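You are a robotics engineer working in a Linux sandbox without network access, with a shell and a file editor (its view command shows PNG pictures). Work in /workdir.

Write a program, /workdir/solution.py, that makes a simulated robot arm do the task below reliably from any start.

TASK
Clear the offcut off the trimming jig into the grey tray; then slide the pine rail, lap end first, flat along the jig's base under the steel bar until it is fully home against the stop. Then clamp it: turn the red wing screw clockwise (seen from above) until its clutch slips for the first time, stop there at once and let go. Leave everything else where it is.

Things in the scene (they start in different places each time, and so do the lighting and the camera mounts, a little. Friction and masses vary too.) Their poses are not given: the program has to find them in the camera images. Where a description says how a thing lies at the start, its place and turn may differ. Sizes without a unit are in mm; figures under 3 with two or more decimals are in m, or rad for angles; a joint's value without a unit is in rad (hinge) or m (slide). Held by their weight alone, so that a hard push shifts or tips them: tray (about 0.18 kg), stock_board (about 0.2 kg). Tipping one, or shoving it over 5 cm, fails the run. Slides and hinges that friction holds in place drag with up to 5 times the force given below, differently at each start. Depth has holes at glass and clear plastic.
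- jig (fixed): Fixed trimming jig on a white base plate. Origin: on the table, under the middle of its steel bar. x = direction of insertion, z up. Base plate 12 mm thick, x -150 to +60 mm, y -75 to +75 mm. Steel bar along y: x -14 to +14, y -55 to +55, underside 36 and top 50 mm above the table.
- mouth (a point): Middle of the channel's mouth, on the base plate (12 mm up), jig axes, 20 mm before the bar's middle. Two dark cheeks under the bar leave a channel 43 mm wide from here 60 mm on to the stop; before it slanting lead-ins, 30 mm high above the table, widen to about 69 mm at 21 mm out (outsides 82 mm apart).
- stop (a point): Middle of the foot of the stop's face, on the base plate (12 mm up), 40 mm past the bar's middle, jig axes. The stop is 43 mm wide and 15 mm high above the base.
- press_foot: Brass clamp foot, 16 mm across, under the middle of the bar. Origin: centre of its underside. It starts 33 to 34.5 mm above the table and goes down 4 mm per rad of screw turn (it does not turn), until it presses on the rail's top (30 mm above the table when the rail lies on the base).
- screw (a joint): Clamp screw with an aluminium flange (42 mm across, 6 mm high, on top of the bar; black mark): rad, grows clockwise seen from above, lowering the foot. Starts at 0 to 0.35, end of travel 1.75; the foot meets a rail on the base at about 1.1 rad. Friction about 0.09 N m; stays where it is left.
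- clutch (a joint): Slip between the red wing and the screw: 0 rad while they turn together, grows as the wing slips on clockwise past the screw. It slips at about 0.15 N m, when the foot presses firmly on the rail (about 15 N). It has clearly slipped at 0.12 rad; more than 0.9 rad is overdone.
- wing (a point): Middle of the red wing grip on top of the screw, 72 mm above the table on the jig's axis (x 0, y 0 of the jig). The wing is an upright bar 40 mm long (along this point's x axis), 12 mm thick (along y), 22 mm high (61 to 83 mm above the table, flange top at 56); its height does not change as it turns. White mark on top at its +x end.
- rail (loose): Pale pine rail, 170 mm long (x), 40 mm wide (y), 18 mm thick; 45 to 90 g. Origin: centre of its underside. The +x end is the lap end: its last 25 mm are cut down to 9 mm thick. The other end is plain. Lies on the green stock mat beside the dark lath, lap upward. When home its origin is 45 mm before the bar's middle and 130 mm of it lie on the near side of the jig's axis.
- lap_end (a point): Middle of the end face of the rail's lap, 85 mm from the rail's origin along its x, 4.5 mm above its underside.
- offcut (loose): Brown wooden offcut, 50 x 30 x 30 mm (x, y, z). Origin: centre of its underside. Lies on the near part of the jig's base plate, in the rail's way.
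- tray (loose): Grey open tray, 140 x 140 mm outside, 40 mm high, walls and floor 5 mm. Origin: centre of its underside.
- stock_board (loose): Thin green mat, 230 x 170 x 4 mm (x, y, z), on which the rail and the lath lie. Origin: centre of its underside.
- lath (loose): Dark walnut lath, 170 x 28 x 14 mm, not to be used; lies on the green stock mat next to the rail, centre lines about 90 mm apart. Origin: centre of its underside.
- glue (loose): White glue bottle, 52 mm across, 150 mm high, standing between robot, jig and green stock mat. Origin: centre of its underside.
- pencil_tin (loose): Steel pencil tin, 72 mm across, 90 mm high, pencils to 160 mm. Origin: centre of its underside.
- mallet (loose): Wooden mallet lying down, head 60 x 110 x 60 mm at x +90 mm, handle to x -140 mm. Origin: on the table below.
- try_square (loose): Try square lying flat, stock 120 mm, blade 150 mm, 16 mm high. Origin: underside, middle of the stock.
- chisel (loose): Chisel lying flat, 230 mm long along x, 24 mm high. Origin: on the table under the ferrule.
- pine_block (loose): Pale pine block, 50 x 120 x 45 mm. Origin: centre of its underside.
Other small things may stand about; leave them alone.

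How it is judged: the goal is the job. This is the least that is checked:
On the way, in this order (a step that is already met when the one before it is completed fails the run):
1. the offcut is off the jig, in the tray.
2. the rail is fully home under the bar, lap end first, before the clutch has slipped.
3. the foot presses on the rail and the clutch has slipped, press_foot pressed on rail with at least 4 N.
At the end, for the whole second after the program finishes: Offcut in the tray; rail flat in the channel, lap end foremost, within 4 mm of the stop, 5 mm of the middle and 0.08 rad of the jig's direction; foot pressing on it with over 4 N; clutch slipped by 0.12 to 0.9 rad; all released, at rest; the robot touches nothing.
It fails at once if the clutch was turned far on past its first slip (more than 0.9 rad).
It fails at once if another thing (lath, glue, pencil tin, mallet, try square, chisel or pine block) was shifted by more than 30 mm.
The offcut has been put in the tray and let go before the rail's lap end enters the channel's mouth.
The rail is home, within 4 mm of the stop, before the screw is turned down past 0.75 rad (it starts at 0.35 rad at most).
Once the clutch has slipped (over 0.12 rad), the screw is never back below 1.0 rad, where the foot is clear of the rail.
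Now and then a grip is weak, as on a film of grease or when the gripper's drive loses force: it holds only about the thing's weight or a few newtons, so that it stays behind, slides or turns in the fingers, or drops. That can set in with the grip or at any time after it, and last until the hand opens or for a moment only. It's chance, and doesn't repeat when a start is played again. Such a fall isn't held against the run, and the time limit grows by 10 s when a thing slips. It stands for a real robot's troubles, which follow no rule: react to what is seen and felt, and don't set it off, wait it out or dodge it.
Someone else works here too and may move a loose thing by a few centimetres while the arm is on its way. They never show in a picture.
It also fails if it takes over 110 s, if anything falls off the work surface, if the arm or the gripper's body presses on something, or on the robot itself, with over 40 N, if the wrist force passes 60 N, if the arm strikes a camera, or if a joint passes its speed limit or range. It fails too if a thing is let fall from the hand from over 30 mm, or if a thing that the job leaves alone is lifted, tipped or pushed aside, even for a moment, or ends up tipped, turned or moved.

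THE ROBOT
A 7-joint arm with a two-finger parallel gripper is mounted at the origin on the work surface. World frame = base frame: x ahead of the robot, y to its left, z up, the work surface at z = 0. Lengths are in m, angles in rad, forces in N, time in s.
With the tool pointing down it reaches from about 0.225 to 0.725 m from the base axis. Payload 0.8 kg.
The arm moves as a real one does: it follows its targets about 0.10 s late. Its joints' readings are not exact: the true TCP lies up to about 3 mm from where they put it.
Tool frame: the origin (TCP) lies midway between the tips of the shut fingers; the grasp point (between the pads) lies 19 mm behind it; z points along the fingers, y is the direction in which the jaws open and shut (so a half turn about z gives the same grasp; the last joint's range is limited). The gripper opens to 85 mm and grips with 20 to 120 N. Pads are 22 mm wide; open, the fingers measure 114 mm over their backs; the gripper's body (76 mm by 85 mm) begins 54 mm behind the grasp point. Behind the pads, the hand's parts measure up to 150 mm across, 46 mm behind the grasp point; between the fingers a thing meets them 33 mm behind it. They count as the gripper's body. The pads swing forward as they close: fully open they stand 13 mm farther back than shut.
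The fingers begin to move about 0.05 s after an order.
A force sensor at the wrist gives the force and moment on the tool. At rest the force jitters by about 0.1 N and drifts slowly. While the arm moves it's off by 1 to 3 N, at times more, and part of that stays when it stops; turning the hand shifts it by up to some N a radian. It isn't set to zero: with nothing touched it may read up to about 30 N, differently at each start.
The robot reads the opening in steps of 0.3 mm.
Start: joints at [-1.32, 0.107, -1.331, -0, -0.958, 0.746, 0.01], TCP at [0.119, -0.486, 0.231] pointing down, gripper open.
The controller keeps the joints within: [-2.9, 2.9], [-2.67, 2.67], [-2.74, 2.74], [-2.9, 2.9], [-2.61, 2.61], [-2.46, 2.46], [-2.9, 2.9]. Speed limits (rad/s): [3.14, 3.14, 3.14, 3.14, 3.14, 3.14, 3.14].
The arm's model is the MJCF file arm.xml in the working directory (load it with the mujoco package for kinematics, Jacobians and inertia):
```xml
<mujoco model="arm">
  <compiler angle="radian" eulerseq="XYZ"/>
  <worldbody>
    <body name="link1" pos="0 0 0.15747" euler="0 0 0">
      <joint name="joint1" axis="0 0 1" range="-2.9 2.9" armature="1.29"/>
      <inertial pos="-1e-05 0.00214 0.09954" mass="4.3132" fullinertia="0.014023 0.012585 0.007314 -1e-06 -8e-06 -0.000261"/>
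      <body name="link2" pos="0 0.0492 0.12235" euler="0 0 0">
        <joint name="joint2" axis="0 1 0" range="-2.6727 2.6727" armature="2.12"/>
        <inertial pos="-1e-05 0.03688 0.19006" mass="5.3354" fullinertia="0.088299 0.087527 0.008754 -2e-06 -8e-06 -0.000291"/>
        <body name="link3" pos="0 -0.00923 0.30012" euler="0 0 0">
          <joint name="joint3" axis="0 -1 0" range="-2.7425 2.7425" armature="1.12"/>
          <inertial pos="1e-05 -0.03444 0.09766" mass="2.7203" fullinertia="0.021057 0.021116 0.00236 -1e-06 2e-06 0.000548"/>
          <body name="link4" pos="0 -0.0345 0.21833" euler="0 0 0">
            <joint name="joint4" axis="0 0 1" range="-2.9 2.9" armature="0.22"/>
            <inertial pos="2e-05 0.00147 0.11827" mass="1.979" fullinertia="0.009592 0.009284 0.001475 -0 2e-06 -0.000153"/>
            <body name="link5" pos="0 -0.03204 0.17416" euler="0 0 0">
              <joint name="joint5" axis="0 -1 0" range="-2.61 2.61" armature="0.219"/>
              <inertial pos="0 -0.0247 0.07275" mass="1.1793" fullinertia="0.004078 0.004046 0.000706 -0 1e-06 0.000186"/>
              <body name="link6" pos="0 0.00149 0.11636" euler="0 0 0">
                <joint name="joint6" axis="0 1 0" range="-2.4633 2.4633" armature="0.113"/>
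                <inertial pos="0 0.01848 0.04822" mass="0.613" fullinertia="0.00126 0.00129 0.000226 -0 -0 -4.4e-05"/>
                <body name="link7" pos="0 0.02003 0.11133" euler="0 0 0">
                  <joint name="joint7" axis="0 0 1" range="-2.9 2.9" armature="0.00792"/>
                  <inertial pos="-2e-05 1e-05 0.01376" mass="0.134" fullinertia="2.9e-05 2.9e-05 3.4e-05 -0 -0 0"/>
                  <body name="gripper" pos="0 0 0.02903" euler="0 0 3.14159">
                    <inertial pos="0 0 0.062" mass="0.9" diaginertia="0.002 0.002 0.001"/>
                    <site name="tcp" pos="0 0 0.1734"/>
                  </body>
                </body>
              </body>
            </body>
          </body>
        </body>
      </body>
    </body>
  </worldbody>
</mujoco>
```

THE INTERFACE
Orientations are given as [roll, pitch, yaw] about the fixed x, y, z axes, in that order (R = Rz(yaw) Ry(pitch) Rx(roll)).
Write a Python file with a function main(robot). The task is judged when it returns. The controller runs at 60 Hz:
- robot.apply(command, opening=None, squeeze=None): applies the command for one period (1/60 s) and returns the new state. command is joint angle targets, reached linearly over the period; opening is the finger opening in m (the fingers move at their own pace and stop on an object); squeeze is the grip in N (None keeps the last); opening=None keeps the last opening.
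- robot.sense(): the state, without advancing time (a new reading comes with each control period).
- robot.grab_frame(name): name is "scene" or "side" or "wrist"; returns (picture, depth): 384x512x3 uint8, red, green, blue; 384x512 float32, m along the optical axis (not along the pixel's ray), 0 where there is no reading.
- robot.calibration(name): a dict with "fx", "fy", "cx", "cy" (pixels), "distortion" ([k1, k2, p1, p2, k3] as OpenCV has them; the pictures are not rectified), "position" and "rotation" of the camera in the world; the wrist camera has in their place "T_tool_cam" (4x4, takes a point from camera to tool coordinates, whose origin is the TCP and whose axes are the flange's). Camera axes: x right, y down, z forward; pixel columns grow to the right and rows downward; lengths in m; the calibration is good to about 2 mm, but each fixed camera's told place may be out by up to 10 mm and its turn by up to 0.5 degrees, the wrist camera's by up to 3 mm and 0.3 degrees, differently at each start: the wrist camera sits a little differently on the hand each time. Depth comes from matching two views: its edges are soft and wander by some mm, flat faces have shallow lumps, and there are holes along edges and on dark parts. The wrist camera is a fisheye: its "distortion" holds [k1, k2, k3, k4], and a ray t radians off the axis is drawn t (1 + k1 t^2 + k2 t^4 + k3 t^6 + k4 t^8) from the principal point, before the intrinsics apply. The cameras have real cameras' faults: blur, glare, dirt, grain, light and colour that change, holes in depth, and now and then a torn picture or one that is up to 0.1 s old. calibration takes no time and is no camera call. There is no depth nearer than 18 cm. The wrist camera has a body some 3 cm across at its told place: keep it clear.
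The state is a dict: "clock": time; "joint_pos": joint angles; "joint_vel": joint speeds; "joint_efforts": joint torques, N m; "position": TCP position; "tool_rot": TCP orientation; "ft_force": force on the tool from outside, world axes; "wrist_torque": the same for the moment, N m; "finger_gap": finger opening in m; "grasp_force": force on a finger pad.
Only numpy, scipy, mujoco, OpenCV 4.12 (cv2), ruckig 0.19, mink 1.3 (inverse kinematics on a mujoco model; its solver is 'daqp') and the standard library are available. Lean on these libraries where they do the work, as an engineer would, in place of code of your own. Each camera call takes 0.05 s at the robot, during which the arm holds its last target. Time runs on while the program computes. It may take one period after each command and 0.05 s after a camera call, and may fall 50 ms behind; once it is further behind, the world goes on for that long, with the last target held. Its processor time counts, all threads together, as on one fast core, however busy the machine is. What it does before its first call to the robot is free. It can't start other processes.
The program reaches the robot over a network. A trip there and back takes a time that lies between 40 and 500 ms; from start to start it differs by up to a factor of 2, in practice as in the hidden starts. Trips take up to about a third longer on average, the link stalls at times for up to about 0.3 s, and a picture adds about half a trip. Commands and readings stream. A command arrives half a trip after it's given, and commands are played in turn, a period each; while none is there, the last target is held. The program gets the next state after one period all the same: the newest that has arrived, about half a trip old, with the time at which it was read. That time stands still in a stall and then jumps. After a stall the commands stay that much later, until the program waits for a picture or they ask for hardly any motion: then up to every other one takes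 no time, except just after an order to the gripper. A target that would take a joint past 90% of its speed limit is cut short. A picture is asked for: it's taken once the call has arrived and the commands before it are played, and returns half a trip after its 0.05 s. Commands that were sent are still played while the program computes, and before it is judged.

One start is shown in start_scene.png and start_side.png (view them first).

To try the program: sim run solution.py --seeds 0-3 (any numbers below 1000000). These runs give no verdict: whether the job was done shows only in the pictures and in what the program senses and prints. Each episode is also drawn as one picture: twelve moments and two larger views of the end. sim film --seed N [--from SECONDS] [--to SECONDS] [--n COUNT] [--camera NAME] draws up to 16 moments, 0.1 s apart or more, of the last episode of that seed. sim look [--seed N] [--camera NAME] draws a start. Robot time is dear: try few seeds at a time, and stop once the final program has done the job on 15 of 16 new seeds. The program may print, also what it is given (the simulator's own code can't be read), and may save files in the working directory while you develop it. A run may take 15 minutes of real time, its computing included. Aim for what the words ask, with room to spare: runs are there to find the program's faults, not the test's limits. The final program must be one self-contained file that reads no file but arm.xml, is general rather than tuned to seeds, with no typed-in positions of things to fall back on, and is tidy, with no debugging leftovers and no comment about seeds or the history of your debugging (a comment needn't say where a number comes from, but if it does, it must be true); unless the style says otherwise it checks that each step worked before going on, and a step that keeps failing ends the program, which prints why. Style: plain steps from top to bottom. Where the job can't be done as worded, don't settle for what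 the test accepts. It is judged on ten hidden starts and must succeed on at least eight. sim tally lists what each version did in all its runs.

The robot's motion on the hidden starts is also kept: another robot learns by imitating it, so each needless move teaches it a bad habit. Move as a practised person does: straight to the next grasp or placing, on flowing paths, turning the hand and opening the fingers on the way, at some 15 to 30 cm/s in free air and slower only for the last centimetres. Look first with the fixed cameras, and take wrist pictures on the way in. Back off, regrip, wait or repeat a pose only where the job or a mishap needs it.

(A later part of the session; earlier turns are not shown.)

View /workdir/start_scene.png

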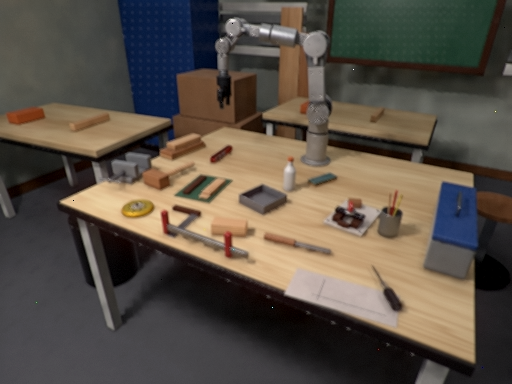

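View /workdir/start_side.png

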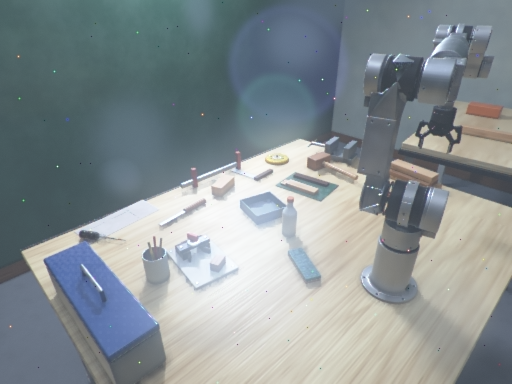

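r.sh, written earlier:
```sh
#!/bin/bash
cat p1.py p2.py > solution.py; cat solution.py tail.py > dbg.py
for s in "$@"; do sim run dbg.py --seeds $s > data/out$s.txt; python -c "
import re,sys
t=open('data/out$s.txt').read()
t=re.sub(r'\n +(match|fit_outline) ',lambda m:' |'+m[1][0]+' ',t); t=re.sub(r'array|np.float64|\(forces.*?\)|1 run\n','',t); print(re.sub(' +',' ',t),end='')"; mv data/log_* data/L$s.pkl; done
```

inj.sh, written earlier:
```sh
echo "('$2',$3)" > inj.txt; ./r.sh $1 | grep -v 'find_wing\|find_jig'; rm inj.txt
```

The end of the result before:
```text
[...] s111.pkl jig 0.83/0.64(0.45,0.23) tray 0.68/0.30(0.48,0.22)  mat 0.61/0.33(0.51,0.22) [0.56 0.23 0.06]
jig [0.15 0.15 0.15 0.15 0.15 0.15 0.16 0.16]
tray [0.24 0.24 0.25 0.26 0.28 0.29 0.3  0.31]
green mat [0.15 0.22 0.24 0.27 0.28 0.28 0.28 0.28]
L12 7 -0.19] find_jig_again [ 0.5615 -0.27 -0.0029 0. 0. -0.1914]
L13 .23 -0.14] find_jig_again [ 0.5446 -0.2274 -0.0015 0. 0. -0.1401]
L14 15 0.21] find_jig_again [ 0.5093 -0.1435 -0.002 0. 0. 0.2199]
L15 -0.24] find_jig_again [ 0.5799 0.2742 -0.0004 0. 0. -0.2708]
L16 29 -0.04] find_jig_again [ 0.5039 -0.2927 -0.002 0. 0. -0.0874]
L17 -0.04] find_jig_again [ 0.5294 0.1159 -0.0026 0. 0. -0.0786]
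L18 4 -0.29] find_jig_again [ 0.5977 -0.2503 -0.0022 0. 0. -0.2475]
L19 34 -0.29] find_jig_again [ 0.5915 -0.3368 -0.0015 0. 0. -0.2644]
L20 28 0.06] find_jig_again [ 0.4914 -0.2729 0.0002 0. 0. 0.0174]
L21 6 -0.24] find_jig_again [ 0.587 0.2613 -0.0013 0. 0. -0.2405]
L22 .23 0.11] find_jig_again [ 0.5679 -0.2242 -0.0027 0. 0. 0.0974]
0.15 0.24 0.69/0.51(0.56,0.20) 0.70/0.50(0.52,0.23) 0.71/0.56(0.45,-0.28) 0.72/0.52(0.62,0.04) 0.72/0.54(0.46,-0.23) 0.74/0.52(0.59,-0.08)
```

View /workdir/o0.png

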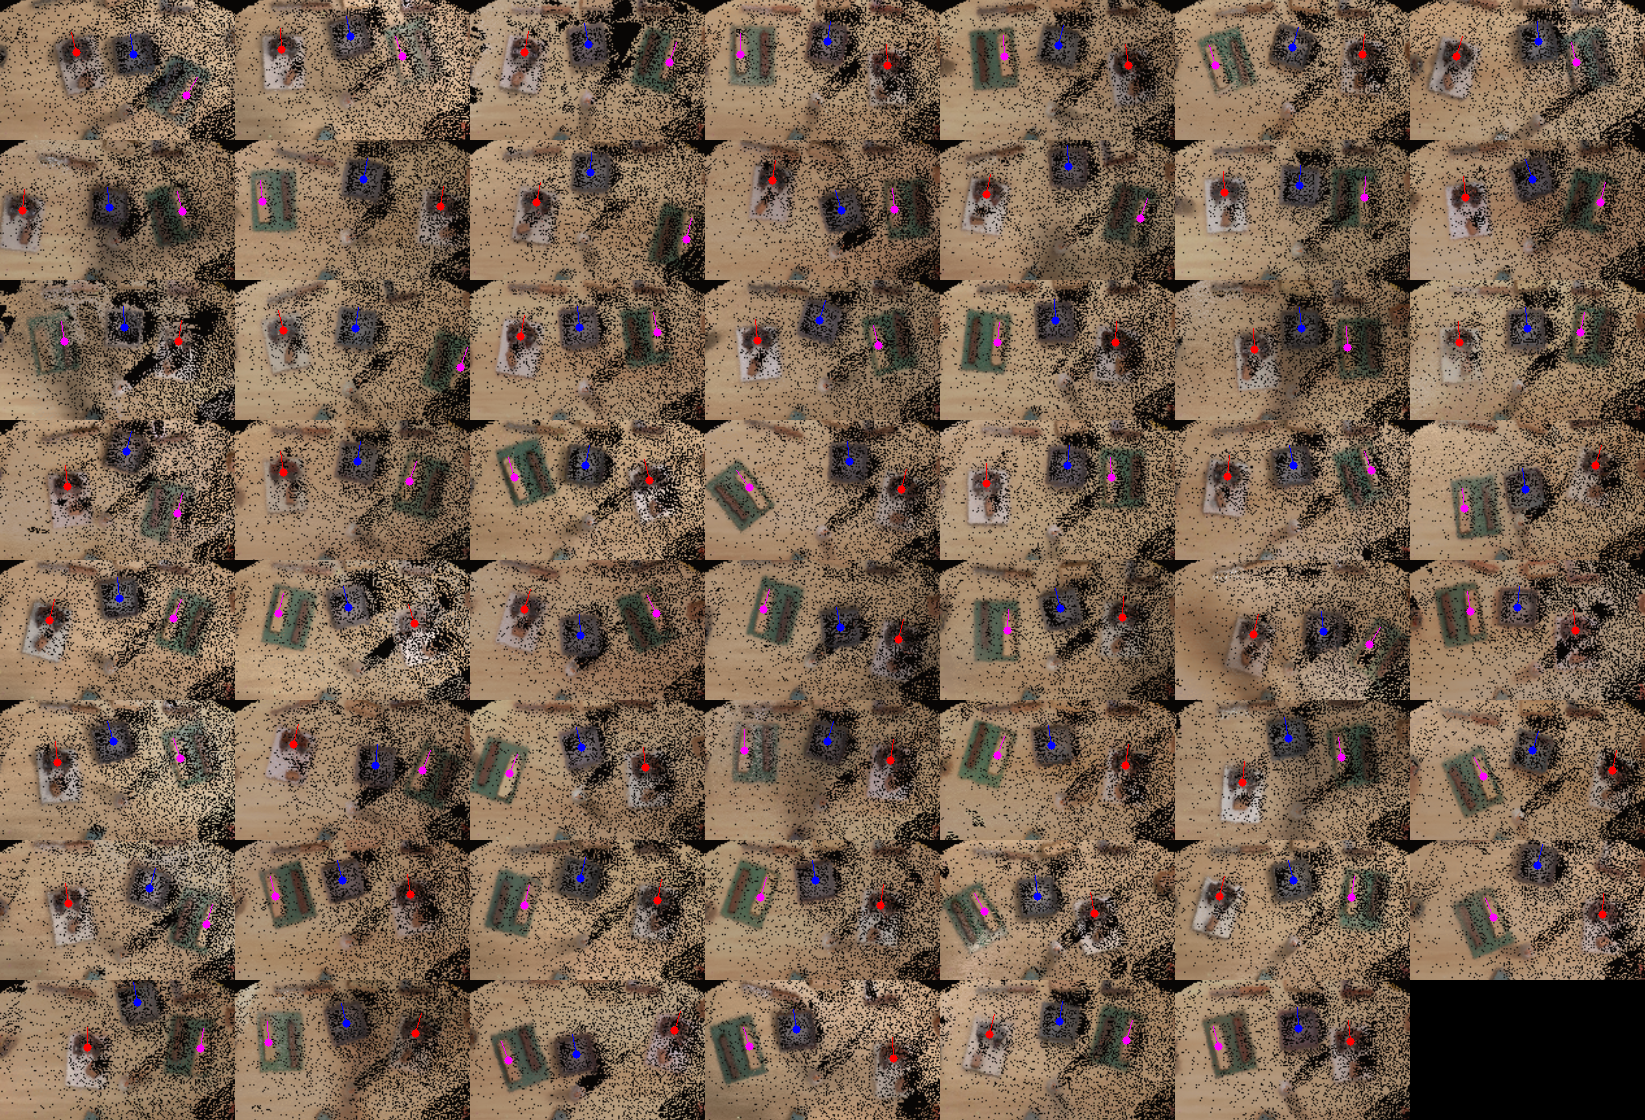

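```bash
cd /workdir; cat p1.py p2.py > solution.py; awk 'length>120' solution.py; sim run solution.py --seeds 110-111 | sed 's/(forces.*limit)//' | grep -v drawn;  sim run solution.py --seeds 300-307 | sed 's/(forces.*limit)//' | grep -v drawn
```

```text
seed 110: ran (27.84 s, 0.68 s of it while the program computed)
  peaks : {'wrist_N': 11.96, 'joint_speed': 0.33}
  printed:
    The screw got tight after 0.82 rad; the wing was let go at 1.13 rad.
    Done.
seed 111: ran (34.74 s, 0.53 s of it while the program computed)
  peaks : {'wrist_N': 11.02, 'joint_speed': 0.41}
  printed:
    The rail slipped from the fingers.
    The screw got tight after 0.88 rad; the wing was let go at 1.23 rad.
    Done.
2 run
seed 300: ran (29.02 s, 0.69 s of it while the program computed)
  peaks : {'wrist_N': 12.3, 'joint_speed': 0.41}; upsets: ['tray was moved 15 mm at 6.8 s']
  printed:
    The screw got tight after 0.94 rad; the wing was let go at 1.27 rad.
    Done.
seed 301: ran (29.02 s, 0.75 s of it while the program computed)
  peaks : {'wrist_N': 12.59, 'joint_speed': 0.34}; upsets: ['tray was moved 23 mm at 6.8 s']
  printed:
    The screw got tight after 0.84 rad; the wing was let go at 1.14 rad.
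    Done.
seed 302: ran (29.88 s, 0.51 s of it while the program computed)
  peaks : {'wrist_N': 13.43, 'joint_speed': 0.44}; upsets: ['tray was moved 35 mm at 7.8 s']
  printed:
    The screw got tight after 0.95 rad; the wing was let go at 1.25 rad.
    Done.
seed 303: ran (27.99 s, 0.51 s of it while the program computed)
  peaks : {'wrist_N': 13.39, 'joint_speed': 0.52}
  printed:
    The screw got tight after 1.13 rad; the wing was let go at 1.46 rad.
    Done.
seed 304: ran (29.01 s, 0.56 s of it while the program computed)
  peaks : {'wrist_N': 10.89, 'joint_speed': 0.43}
  printed:
    The screw got tight after 0.88 rad; the wing was let go at 1.19 rad.
    Done.
seed 305: ran (31.15 s, 0.57 s of it while the program computed)
  peaks : {'wrist_N': 11.46, 'joint_speed': 0.43}; upsets: ['tray was moved 32 mm at 6.2 s']
  printed:
    The screw got tight after 1.08 rad; the wing was let go at 1.51 rad.
    Done.
seed 306: ran (29.38 s, 0.71 s of it while the program computed)
  peaks : {'wrist_N': 10.42, 'joint_speed': 0.39}; upsets: ['tray was moved 31 mm at 6.5 s']
  printed:
    The screw got tight after 0.83 rad; the wing was let go at 1.14 rad.
    Done.
seed 307: ran (29.72 s, 0.83 s of it while the program computed)
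  peaks : {'wrist_N': 13.41, 'joint_speed': 0.41}
  printed:
    The screw got tight after 0.89 rad; the wing was let go at 1.25 rad.
    Done.
8 run
```

```bash
cd /workdir; sim run solution.py --seeds 308-315 | sed 's/(forces.*limit)//' | grep -v drawn; sim tally solution.py | tail -2; python - <<'E'
import cv2,glob,numpy as np
for k in (0,1):
    ims=[]
    for s in range(300+8*k,308+8*k):
        im=cv2.imread(glob.glob(f'pics/film_*_{s}.png')[0])
        a=cv2.resize(im[830:970,200:407],(480,325),interpolation=cv2.INTER_CUBIC); b=cv2.resize(im[840:1040,720:1030],(480,325),interpolation=cv2.INTER_CUBIC)
        ims.append(cv2.putText(np.hstack([a,b]),str(s),(5,25),0,.9,(255,0,255),2))
    cv2.imwrite(f'o{k}.png',np.vstack([np.hstack(ims[i:i+2]) for i in range(0,8,2)]))
E
sed -n '1,215p' solution.py
```

View /workdir/o0.png

View /workdir/o1.png

```text
seed 308: ran (29.58 s, 0.84 s of it while the program computed)
  peaks : {'wrist_N': 10.12, 'joint_speed': 0.46}; upsets: ['tray was moved 21 mm at 6.5 s']
  printed:
    The screw got tight after 0.99 rad; the wing was let go at 1.28 rad.
    Done.
seed 309: ran (31.17 s, 0.69 s of it while the program computed)
  peaks : {'wrist_N': 18.42, 'joint_speed': 0.65}
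  printed:
    The rail has shifted or the grip is weak: letting it lie flat and gripping it again.
    The screw got tight after 0.79 rad; the wing was let go at 1.14 rad.
    Done.
seed 310: ran (34.87 s, 0.59 s of it while the program computed)
  peaks : {'wrist_N': 10.16, 'joint_speed': 0.52}
  printed:
    The offcut slipped from the fingers.
    The screw got tight after 1.13 rad; the wing was let go at 1.42 rad.
    Done.
seed 311: ran (31.1 s, 0.54 s of it while the program computed)
  peaks : {'wrist_N': 9.37, 'joint_speed': 0.45}
  printed:
    The screw got tight after 1.00 rad; the wing was let go at 1.34 rad.
    Done.
seed 312: ran (31.49 s, 0.59 s of it while the program computed)
  peaks : {'wrist_N': 17.55, 'joint_speed': 0.36}; upsets: ['tray was moved 31 mm at 8.4 s']
  printed:
    The rail has shifted or the grip is weak: letting it lie flat and gripping it again.
    The screw got tight after 0.86 rad; the wing was let go at 1.19 rad.
    Done.
seed 313: ran (29.97 s, 0.87 s of it while the program computed)
  peaks : {'wrist_N': 12.65, 'joint_speed': 0.48}; upsets: ['tray was moved 16 mm at 8.2 s']
  printed:
    The screw got tight after 1.09 rad; the wing was let go at 1.43 rad.
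    Done.
seed 314: ran (28.05 s, 0.84 s of it while the program computed)
  peaks : {'wrist_N': 11.54, 'joint_speed': 0.46}; upsets: ['tray was moved 18 mm at 6.4 s']
  printed:
    The screw got tight after 1.04 rad; the wing was let go at 1.36 rad.
    Done.
seed 315: ran (29.78 s, 0.58 s of it while the program computed)
  peaks : {'wrist_N': 11.77, 'joint_speed': 0.52}
  printed:
    The screw got tight after 1.11 rad; the wing was let go at 1.48 rad.
    Done.
8 run
version 11, grab.py: 32 runs, on seeds 110-111,200-229; peak wrist force 0 N, highest fall 0 mm, largest shift of a thing to be left alone 0 mm
version 12, solution.py as it stands: 18 runs, on seeds 110-111,300-315; peak wrist force 18 N, highest fall 10 mm, largest shift of a thing to be left alone 0 mm
"""Clear the offcut into the tray, slide the rail home in the jig and clamp it.

A pose is [x, y, z, roll, pitch, yaw] in the world. The hand's pose has its origin at the TCP,
x towards the wrist camera and z up the fingers, so a hand pointing down has no roll or pitch.
Shapes are lists of boxes (x0, x1, y0, y1, z0, z1), written in mm.
"""
import cv2
import mink
import mujoco
import numpy as np
import ruckig
from scipy import ndimage
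from scipy.optimize import least_squares
from scipy.spatial.transform import Rotation

DT = 1 / 60
TOOL_IN_HAND = np.diag([1.0, -1.0, -1.0])


def mm(values):
    return np.array(values, float) / 1000


# Shapes for matching top views: later boxes cover earlier ones, and a box at ANY is left out of the match.
# In the _TINT shapes a box's top stands for the strength of a colour instead of a height.
ANY = np.nan
JIG = mm([(-165, 75, -90, 90, 0, 0), (-150, 60, -75, 75, 0, 12), (-150, -42, -55, 55, 0, ANY),
          (-20, 40, -49, 49, 12, 36), (-20, 40, -21.5, 21.5, 12, ANY), (40, 55, -21.5, 21.5, 12, 27),
          (-14, 14, -55, 55, 36, 50), (-21, 21, -21, 21, 50, 62)])
JIG_AND_OFFCUT = np.r_[JIG, mm([(-150, -42, -55, 55, 0, 14), (-125, -70, -30, 30, 12, 24), (14, 40, -21, 21, 0, 24)])]
JIG_FOOTPRINT = mm([(-175, 85, -100, 100, 0, 0), (-150, 60, -75, 75, 0, 13)])
JIG_TINT = np.r_[JIG_FOOTPRINT, mm([(-125, -42, -30, 30, 0, ANY), (-40, 55, -55, 55, 0, ANY)])]
TRAY = mm([(-90, 90, -90, 90, 0, 0), (-74, 74, -74, 74, 0, 24), (-61, 61, -61, 61, 0, 5)])
TRAY_TINT = mm([(-100, 100, -100, 100, 0, 0), (-72, 72, -72, 72, 0, 20)])
MAT = mm([(-135, 135, -105, 105, 0, 0), (-115, 115, -85, 85, 0, 4), (-85, 85, -62, -28, 0, 17),
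          (-85, 85, 28, 62, 0, 17)])
MAT_TINT = mm([(-135, 135, -105, 105, 0, 0), (-115, 115, -85, 85, 0, 20), (-85, 85, -62, -28, 0, 4),
               (-85, 85, 28, 62, 0, 4)])

# Boxes whose outlines show in the wrist picture, each with the sides that do.
JIG_OUTLINE = [(mm((-149.6, 59.6, -74.6, 74.6, 12, 12)), "+x -y +y"), (mm((-14, 14, -54.6, 54.6, 36, 50)), "-y +y"),
               (mm((-14, 14, 24, 55, 50, 50)), "-x +x"), (mm((-14, 14, -55, -24, 50, 50)), "-x +x"),
               (mm((40, 55, -21.5, 21.5, 12, 27)), "+x")]
LAP_OUTLINE = (mm((60, 84.7, -19.7, 19.7, 0, 9)), "+x -y +y")
RAIL_OUTLINE = [(mm((-84.7, 60, -19.7, 19.7, 0, 18)), "-x -y +y"), LAP_OUTLINE]
HELD_RAIL_OUTLINE = [(mm((10, 60, -19.7, 19.7, 0, 18)), "-y +y"), LAP_OUTLINE]
WING_OUTLINE = [(mm((x, x + 10, -6, 6, 61, 83)), "-y +y") for x in (-20, 10)]
OPEN_PADS_OUTLINE = [(mm((-11, 9.5, 42.7, 50, 14, 14)), "+x -y"), (mm((-11, 9.5, -50, -42.7, 14, 14)), "+x +y")]


class Failure(Exception):
    """A step that did not work and cannot be put right."""


# ---------------------------------------------------------------- poses

def pose_of(x=0.0, y=0.0, z=0.0, yaw=0.0):
    return np.array([x, y, z, 0.0, 0.0, yaw])


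def rotation(pose):
    return Rotation.from_euler("xyz", pose[3:]).as_matrix()


def to_world(pose, points):
    return np.asarray(points) @ rotation(pose).T + pose[:3]


def to_local(pose, points):
    return (np.asarray(points) - pose[:3]) @ rotation(pose)


def wrap(angle, period=2 * np.pi):
    return (angle + period / 2) % period - period / 2


def compose(pose, local):
    """The pose that `local`, given in the axes of `pose`, has in the world."""
    angles = Rotation.from_matrix(rotation(pose) @ rotation(local)).as_euler("xyz")
    return np.r_[to_world(pose, local[:3]), angles]


def inverse(pose):
    return np.r_[to_local(pose, np.zeros(3)), Rotation.from_matrix(rotation(pose).T).as_euler("xyz")]


def raised(pose, height):
    return pose + pose_of(z=height)


def hand_pose(state):
    turn = Rotation.from_euler("xyz", state["tool_rot"]).as_matrix() @ TOOL_IN_HAND
    return np.r_[state["position"], Rotation.from_matrix(turn).as_euler("xyz")]


# ---------------------------------------------------------------- seeing

PIXELS = np.dstack(np.meshgrid(np.arange(512.0), np.arange(384.0))).reshape(-1, 1, 2)


def camera_matrix(cal):
    return np.array([[cal["fx"], 0, cal["cx"]], [0, cal["fy"], cal["cy"]], [0, 0, 1]])


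def fixed_cloud(robot, name):
    """Points in the arm's reach and their log colours relative to the table's."""
    picture, depth = robot.grab_frame(name)
    cal = robot.calibration(name)
    flat = cv2.undistortPoints(PIXELS, camera_matrix(cal), cal["distortion"])[:, 0]
    turn = Rotation.from_euler("xyz", cal["rotation"]).as_matrix()
    points = cal["position"] + np.c_[flat, np.ones(len(flat))] @ turn.T * depth.reshape(-1, 1)
    x, y, z = points.T
    keep = (depth.ravel() > 0) & (z > -0.05) & (z < 0.19) & (x > 0) & (abs(np.hypot(x, y) - 0.52) < 0.35)
    x, y, z = points[keep].T

    # Measure heights from a smooth surface fitted to the table.
    terms = np.c_[np.ones(len(x)), x, y, x * x, x * y, y * y]
    surface = np.median(z)
    for tolerance in (0.02, 0.01, 0.005, 0.004):
        table = abs(z - surface) < tolerance
        surface = terms @ np.linalg.lstsq(terms[table], z[table], rcond=None)[0]
    colours = np.log(picture.reshape(-1, 3)[keep] + 8.0)
    return np.c_[x, y, z - surface], colours - np.median(colours[table], axis=0)


def top_view(points, values, centre, half, cell):
    """Mean value in each cell of a square grid about `centre`; NaN where nothing was seen."""
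    size = 2 * half + 1
    index = np.round((points[:, :2] - centre[:2]) / cell).astype(int) + half
    inside = ((index >= 0) & (index < size)).all(axis=1)
    flat = index[inside] @ [size, 1]
    sums, counts = np.bincount(flat, values[inside], size * size), np.bincount(flat, minlength=size * size)
    return (sums / np.where(counts > 0, counts, np.nan)).reshape(size, size).astype(np.float32)


def soften(grid):
    """Blur a grid, passing over its NaNs, which become 0."""
    known = np.isfinite(grid).astype(np.float32)
    blurred = cv2.GaussianBlur(np.nan_to_num(grid).astype(np.float32), (0, 0), 0.8)
    return known * blurred / (cv2.GaussianBlur(known, (0, 0), 0.8) + 1e-6)


def fit_scores(grid, shape, yaw, size, cell):
    """Likeness, up to 1, of the grid and the turned shape, wherever `size` cells each way fit in the grid."""
    def total(image, kernel):
        return cv2.matchTemplate(image, kernel.astype(np.float32), cv2.TM_CCORR)

    u, v = np.mgrid[-size:size + 1, -size:size + 1] * cell
    x, y = np.cos(yaw) * u + np.sin(yaw) * v, np.cos(yaw) * v - np.sin(yaw) * u
    tops = np.full(u.shape, ANY)
    for x0, x1, y0, y1, _, top in shape:
        tops[(x >= x0) & (x <= x1) & (y >= y0) & (y <= y1)] = top
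    used, tops = np.isfinite(tops), soften(tops)
    seen, grid = np.isfinite(grid).astype(np.float32), soften(grid)
    count = total(seen, used) + 1e-3
    sum_grid, sum_tops = total(grid, used), total(seen, tops)
    covariance = total(grid, tops) - sum_grid * sum_tops / count
    variances = total(grid ** 2, used) + total(seen, tops ** 2) - (sum_grid ** 2 + sum_tops ** 2) / count
    return 2 * covariance / (variances + 0.003 ** 2 * used.sum()) * np.minimum(count / used.sum() / 0.6, 1)


def match(points, layers, centre, radius, yaws, cell):
    """Pose within `radius` of `centre` that best fits all layers, each (values at the points, shape); and its score."""
    extent = abs(np.vstack([shape for _, shape in layers])).max(axis=0)
    size, span = int(np.hypot(extent[:2].max(), extent[2:4].max()) / cell), int(radius / cell)
    grids = [(top_view(points, values, centre, size + span, cell), shape) for values, shape in layers]
    scores = np.array([np.mean([fit_scores(*layer, yaw, size, cell) for layer in grids], axis=0) for yaw in yaws])
    k, i, j = np.unravel_index(scores.argmax(), scores.shape)
    return pose_of(centre[0] + (i - span) * cell, centre[1] + (j - span) * cell, 0, yaws[k]), scores.max()


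def disagreement(first, second):
    """The sideways shift that lays the second cloud on the first."""
    cell, span = 0.005, 8
    grids = [top_view(points, np.clip(points[:, 2], 0, 0.03) - 0.005, pose_of(x=0.5), 80, cell)
             for points in (first, second)]
    first, second = (cv2.GaussianBlur(np.nan_to_num(grid), (0, 0), 1.5) for grid in grids)
    likeness = cv2.matchTemplate(first, second[span:-span, span:-span], cv2.TM_CCOEFF)
    return np.r_[np.array(np.unravel_index(likeness.argmax(), likeness.shape)) - span, 0] * cell


class Survey:
    """Rough poses and tall obstacles, from one picture of each fixed camera."""

    def __init__(self, robot):
        (scene, scene_colours), (side, side_colours) = (fixed_cloud(robot, name) for name in ("scene", "side"))
        shift = disagreement(scene, side)
        self.points, self.colours = np.r_[scene - shift / 2, side + shift / 2], np.r_[scene_colours, side_colours]
        heights, (red, green, blue) = self.points[:, 2], self.colours.T
        greyer = np.clip((blue - red) / 0.4, 0, 1)
        greener = np.clip((green - red) / 0.35, 0, 1)
        self.jig = self.search("jig", 2 * np.pi, (np.minimum(heights, 0.015), JIG_FOOTPRINT),
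                               (heights, JIG_AND_OFFCUT), (0.02 * greyer, JIG_TINT))
        self.tray = self.search("tray", np.pi / 2, (np.minimum(heights, 0.04), TRAY), (0.02 * greyer, TRAY_TINT))
        self.mat = self.search("green mat", np.pi, (np.minimum(heights, 0.03), MAT), (0.02 * greener, MAT_TINT))
        self.rail, self.offcut, self.obstacles = self.rough_rail(), self.rough_offcut(), self.tall_things()

    def search(self, name, period, *layers):
        yaws = np.arange(-period / 2, period / 2, 0.2)
        rough, _ = match(self.points, layers, pose_of(x=0.25), 0.5, yaws, 0.01)
        pose, score = match(self.points, layers, rough, 0.02, rough[5] + np.linspace(-0.2, 0.2, 9), 0.005)
        if score < 0.3:
            raise Failure(f"the fixed cameras do not show the {name}")
        return pose

    def rough_rail(self):
        """The paler of the two strips on the green mat; which end is the lap is left open."""
        x, y, _ = to_local(self.mat, self.points).T
        side = max((-0.045, 0.045), key=lambda side: np.percentile(
            self.colours[(abs(x) < 0.07) & (abs(y - side) < 0.025), 0], 75))
        return compose(self.mat, pose_of(y=side, z=0.004))

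    def rough_offcut(self):
        """Middle of what stands on the near part of the jig's base plate."""
        local = to_local(self.jig, self.points)
```

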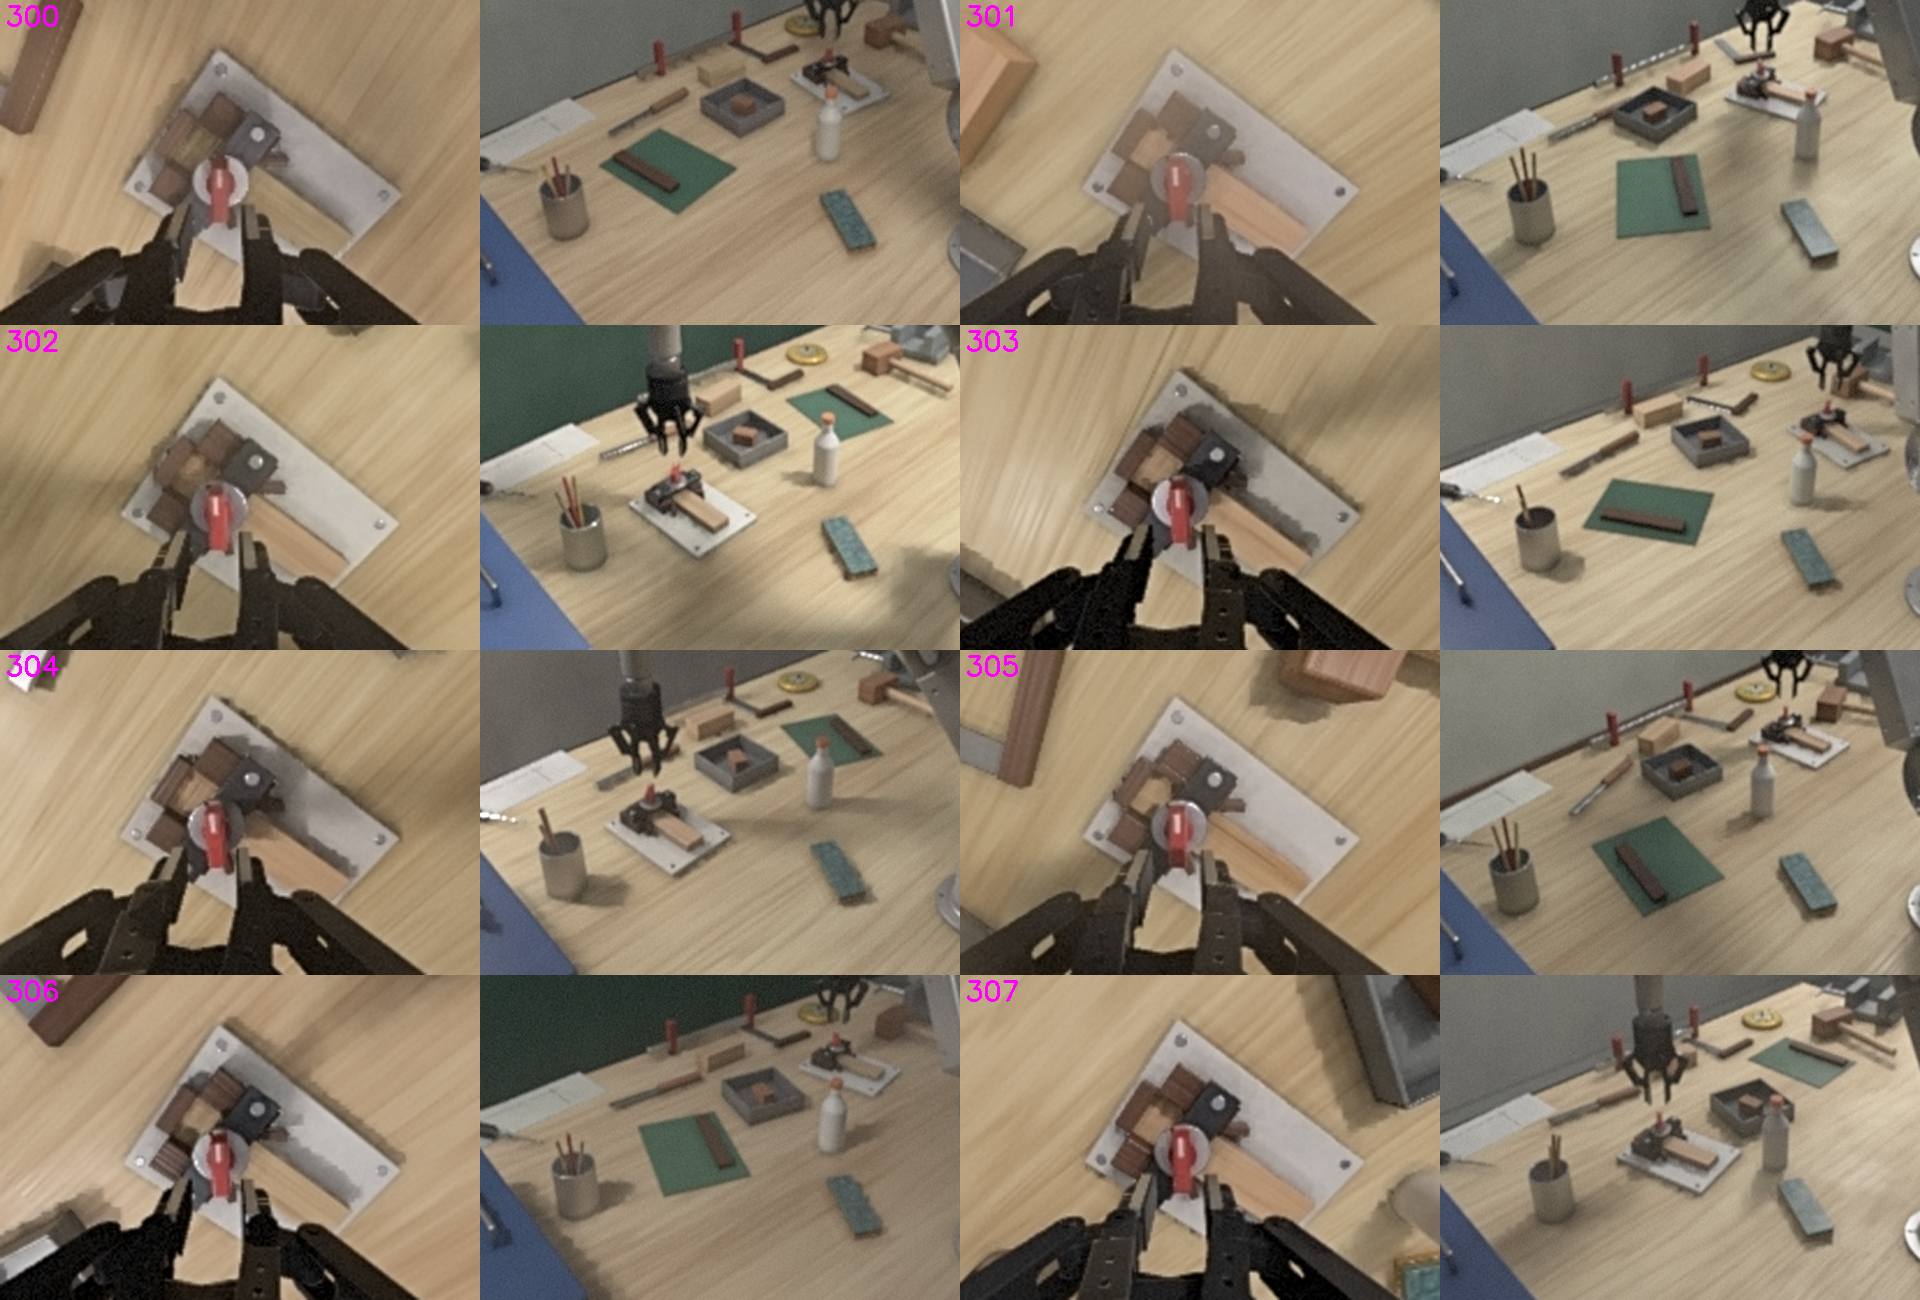

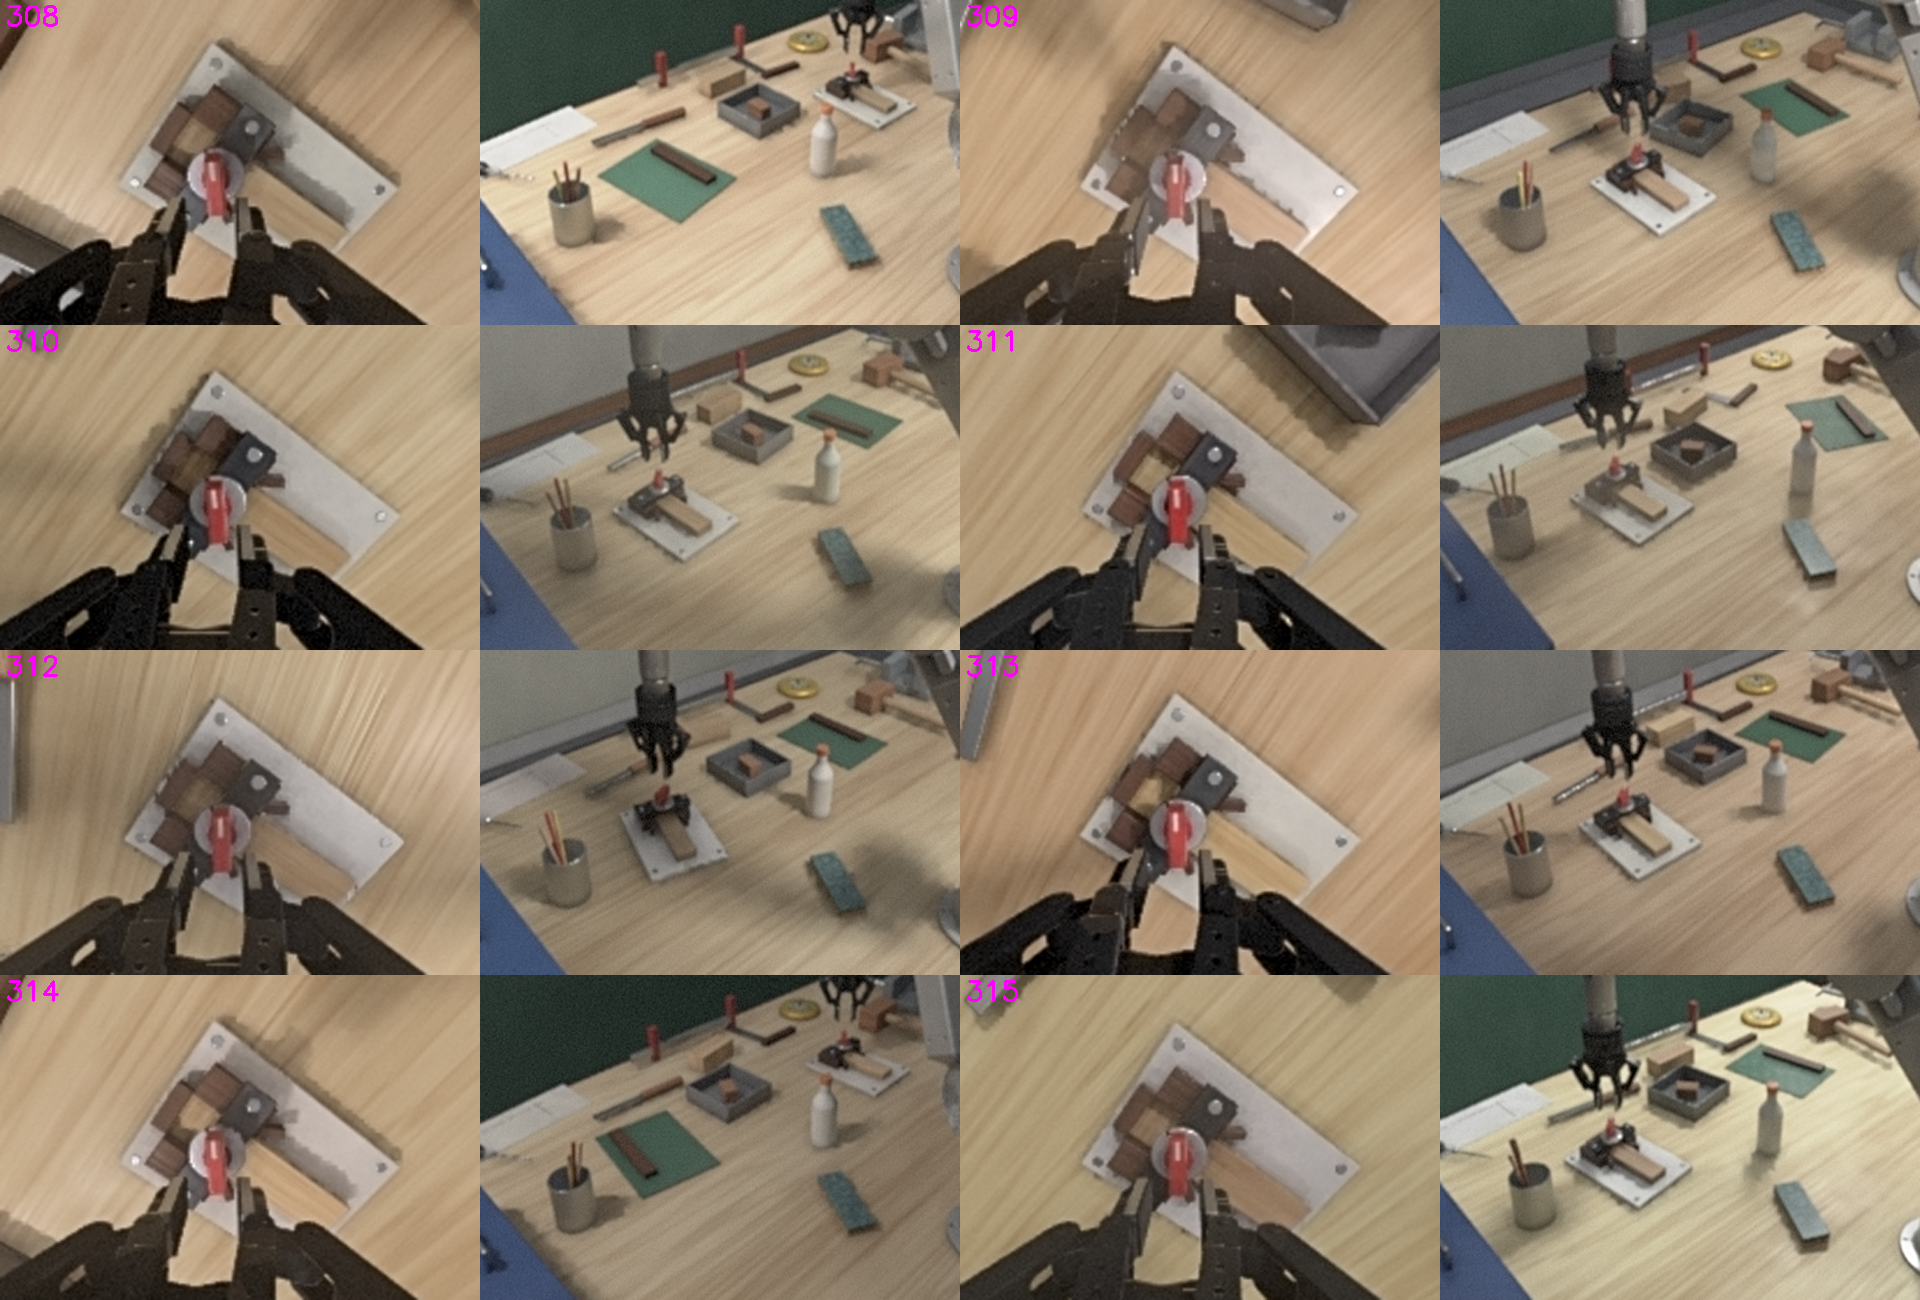

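```bash
cd /workdir; rm -rf data coarse.py dbg.py ed.py grab.py inj.sh lib0.py p1.py p2.py pl.py r.sh survey.py t[0-9]*.py t10.out tail.py viz*.py o[0-9].png pl[0-9]*.png fr[0-9]*.png; ls; sim tally solution.py | tail -1
```

```text
arm.xml
pics
solution.py
start_scene.png
start_side.png
version 12, solution.py as it stands: 18 runs, on seeds 110-111,300-315; peak wrist force 18 N, highest fall 10 mm, largest shift of a thing to be left alone 0 mm
```

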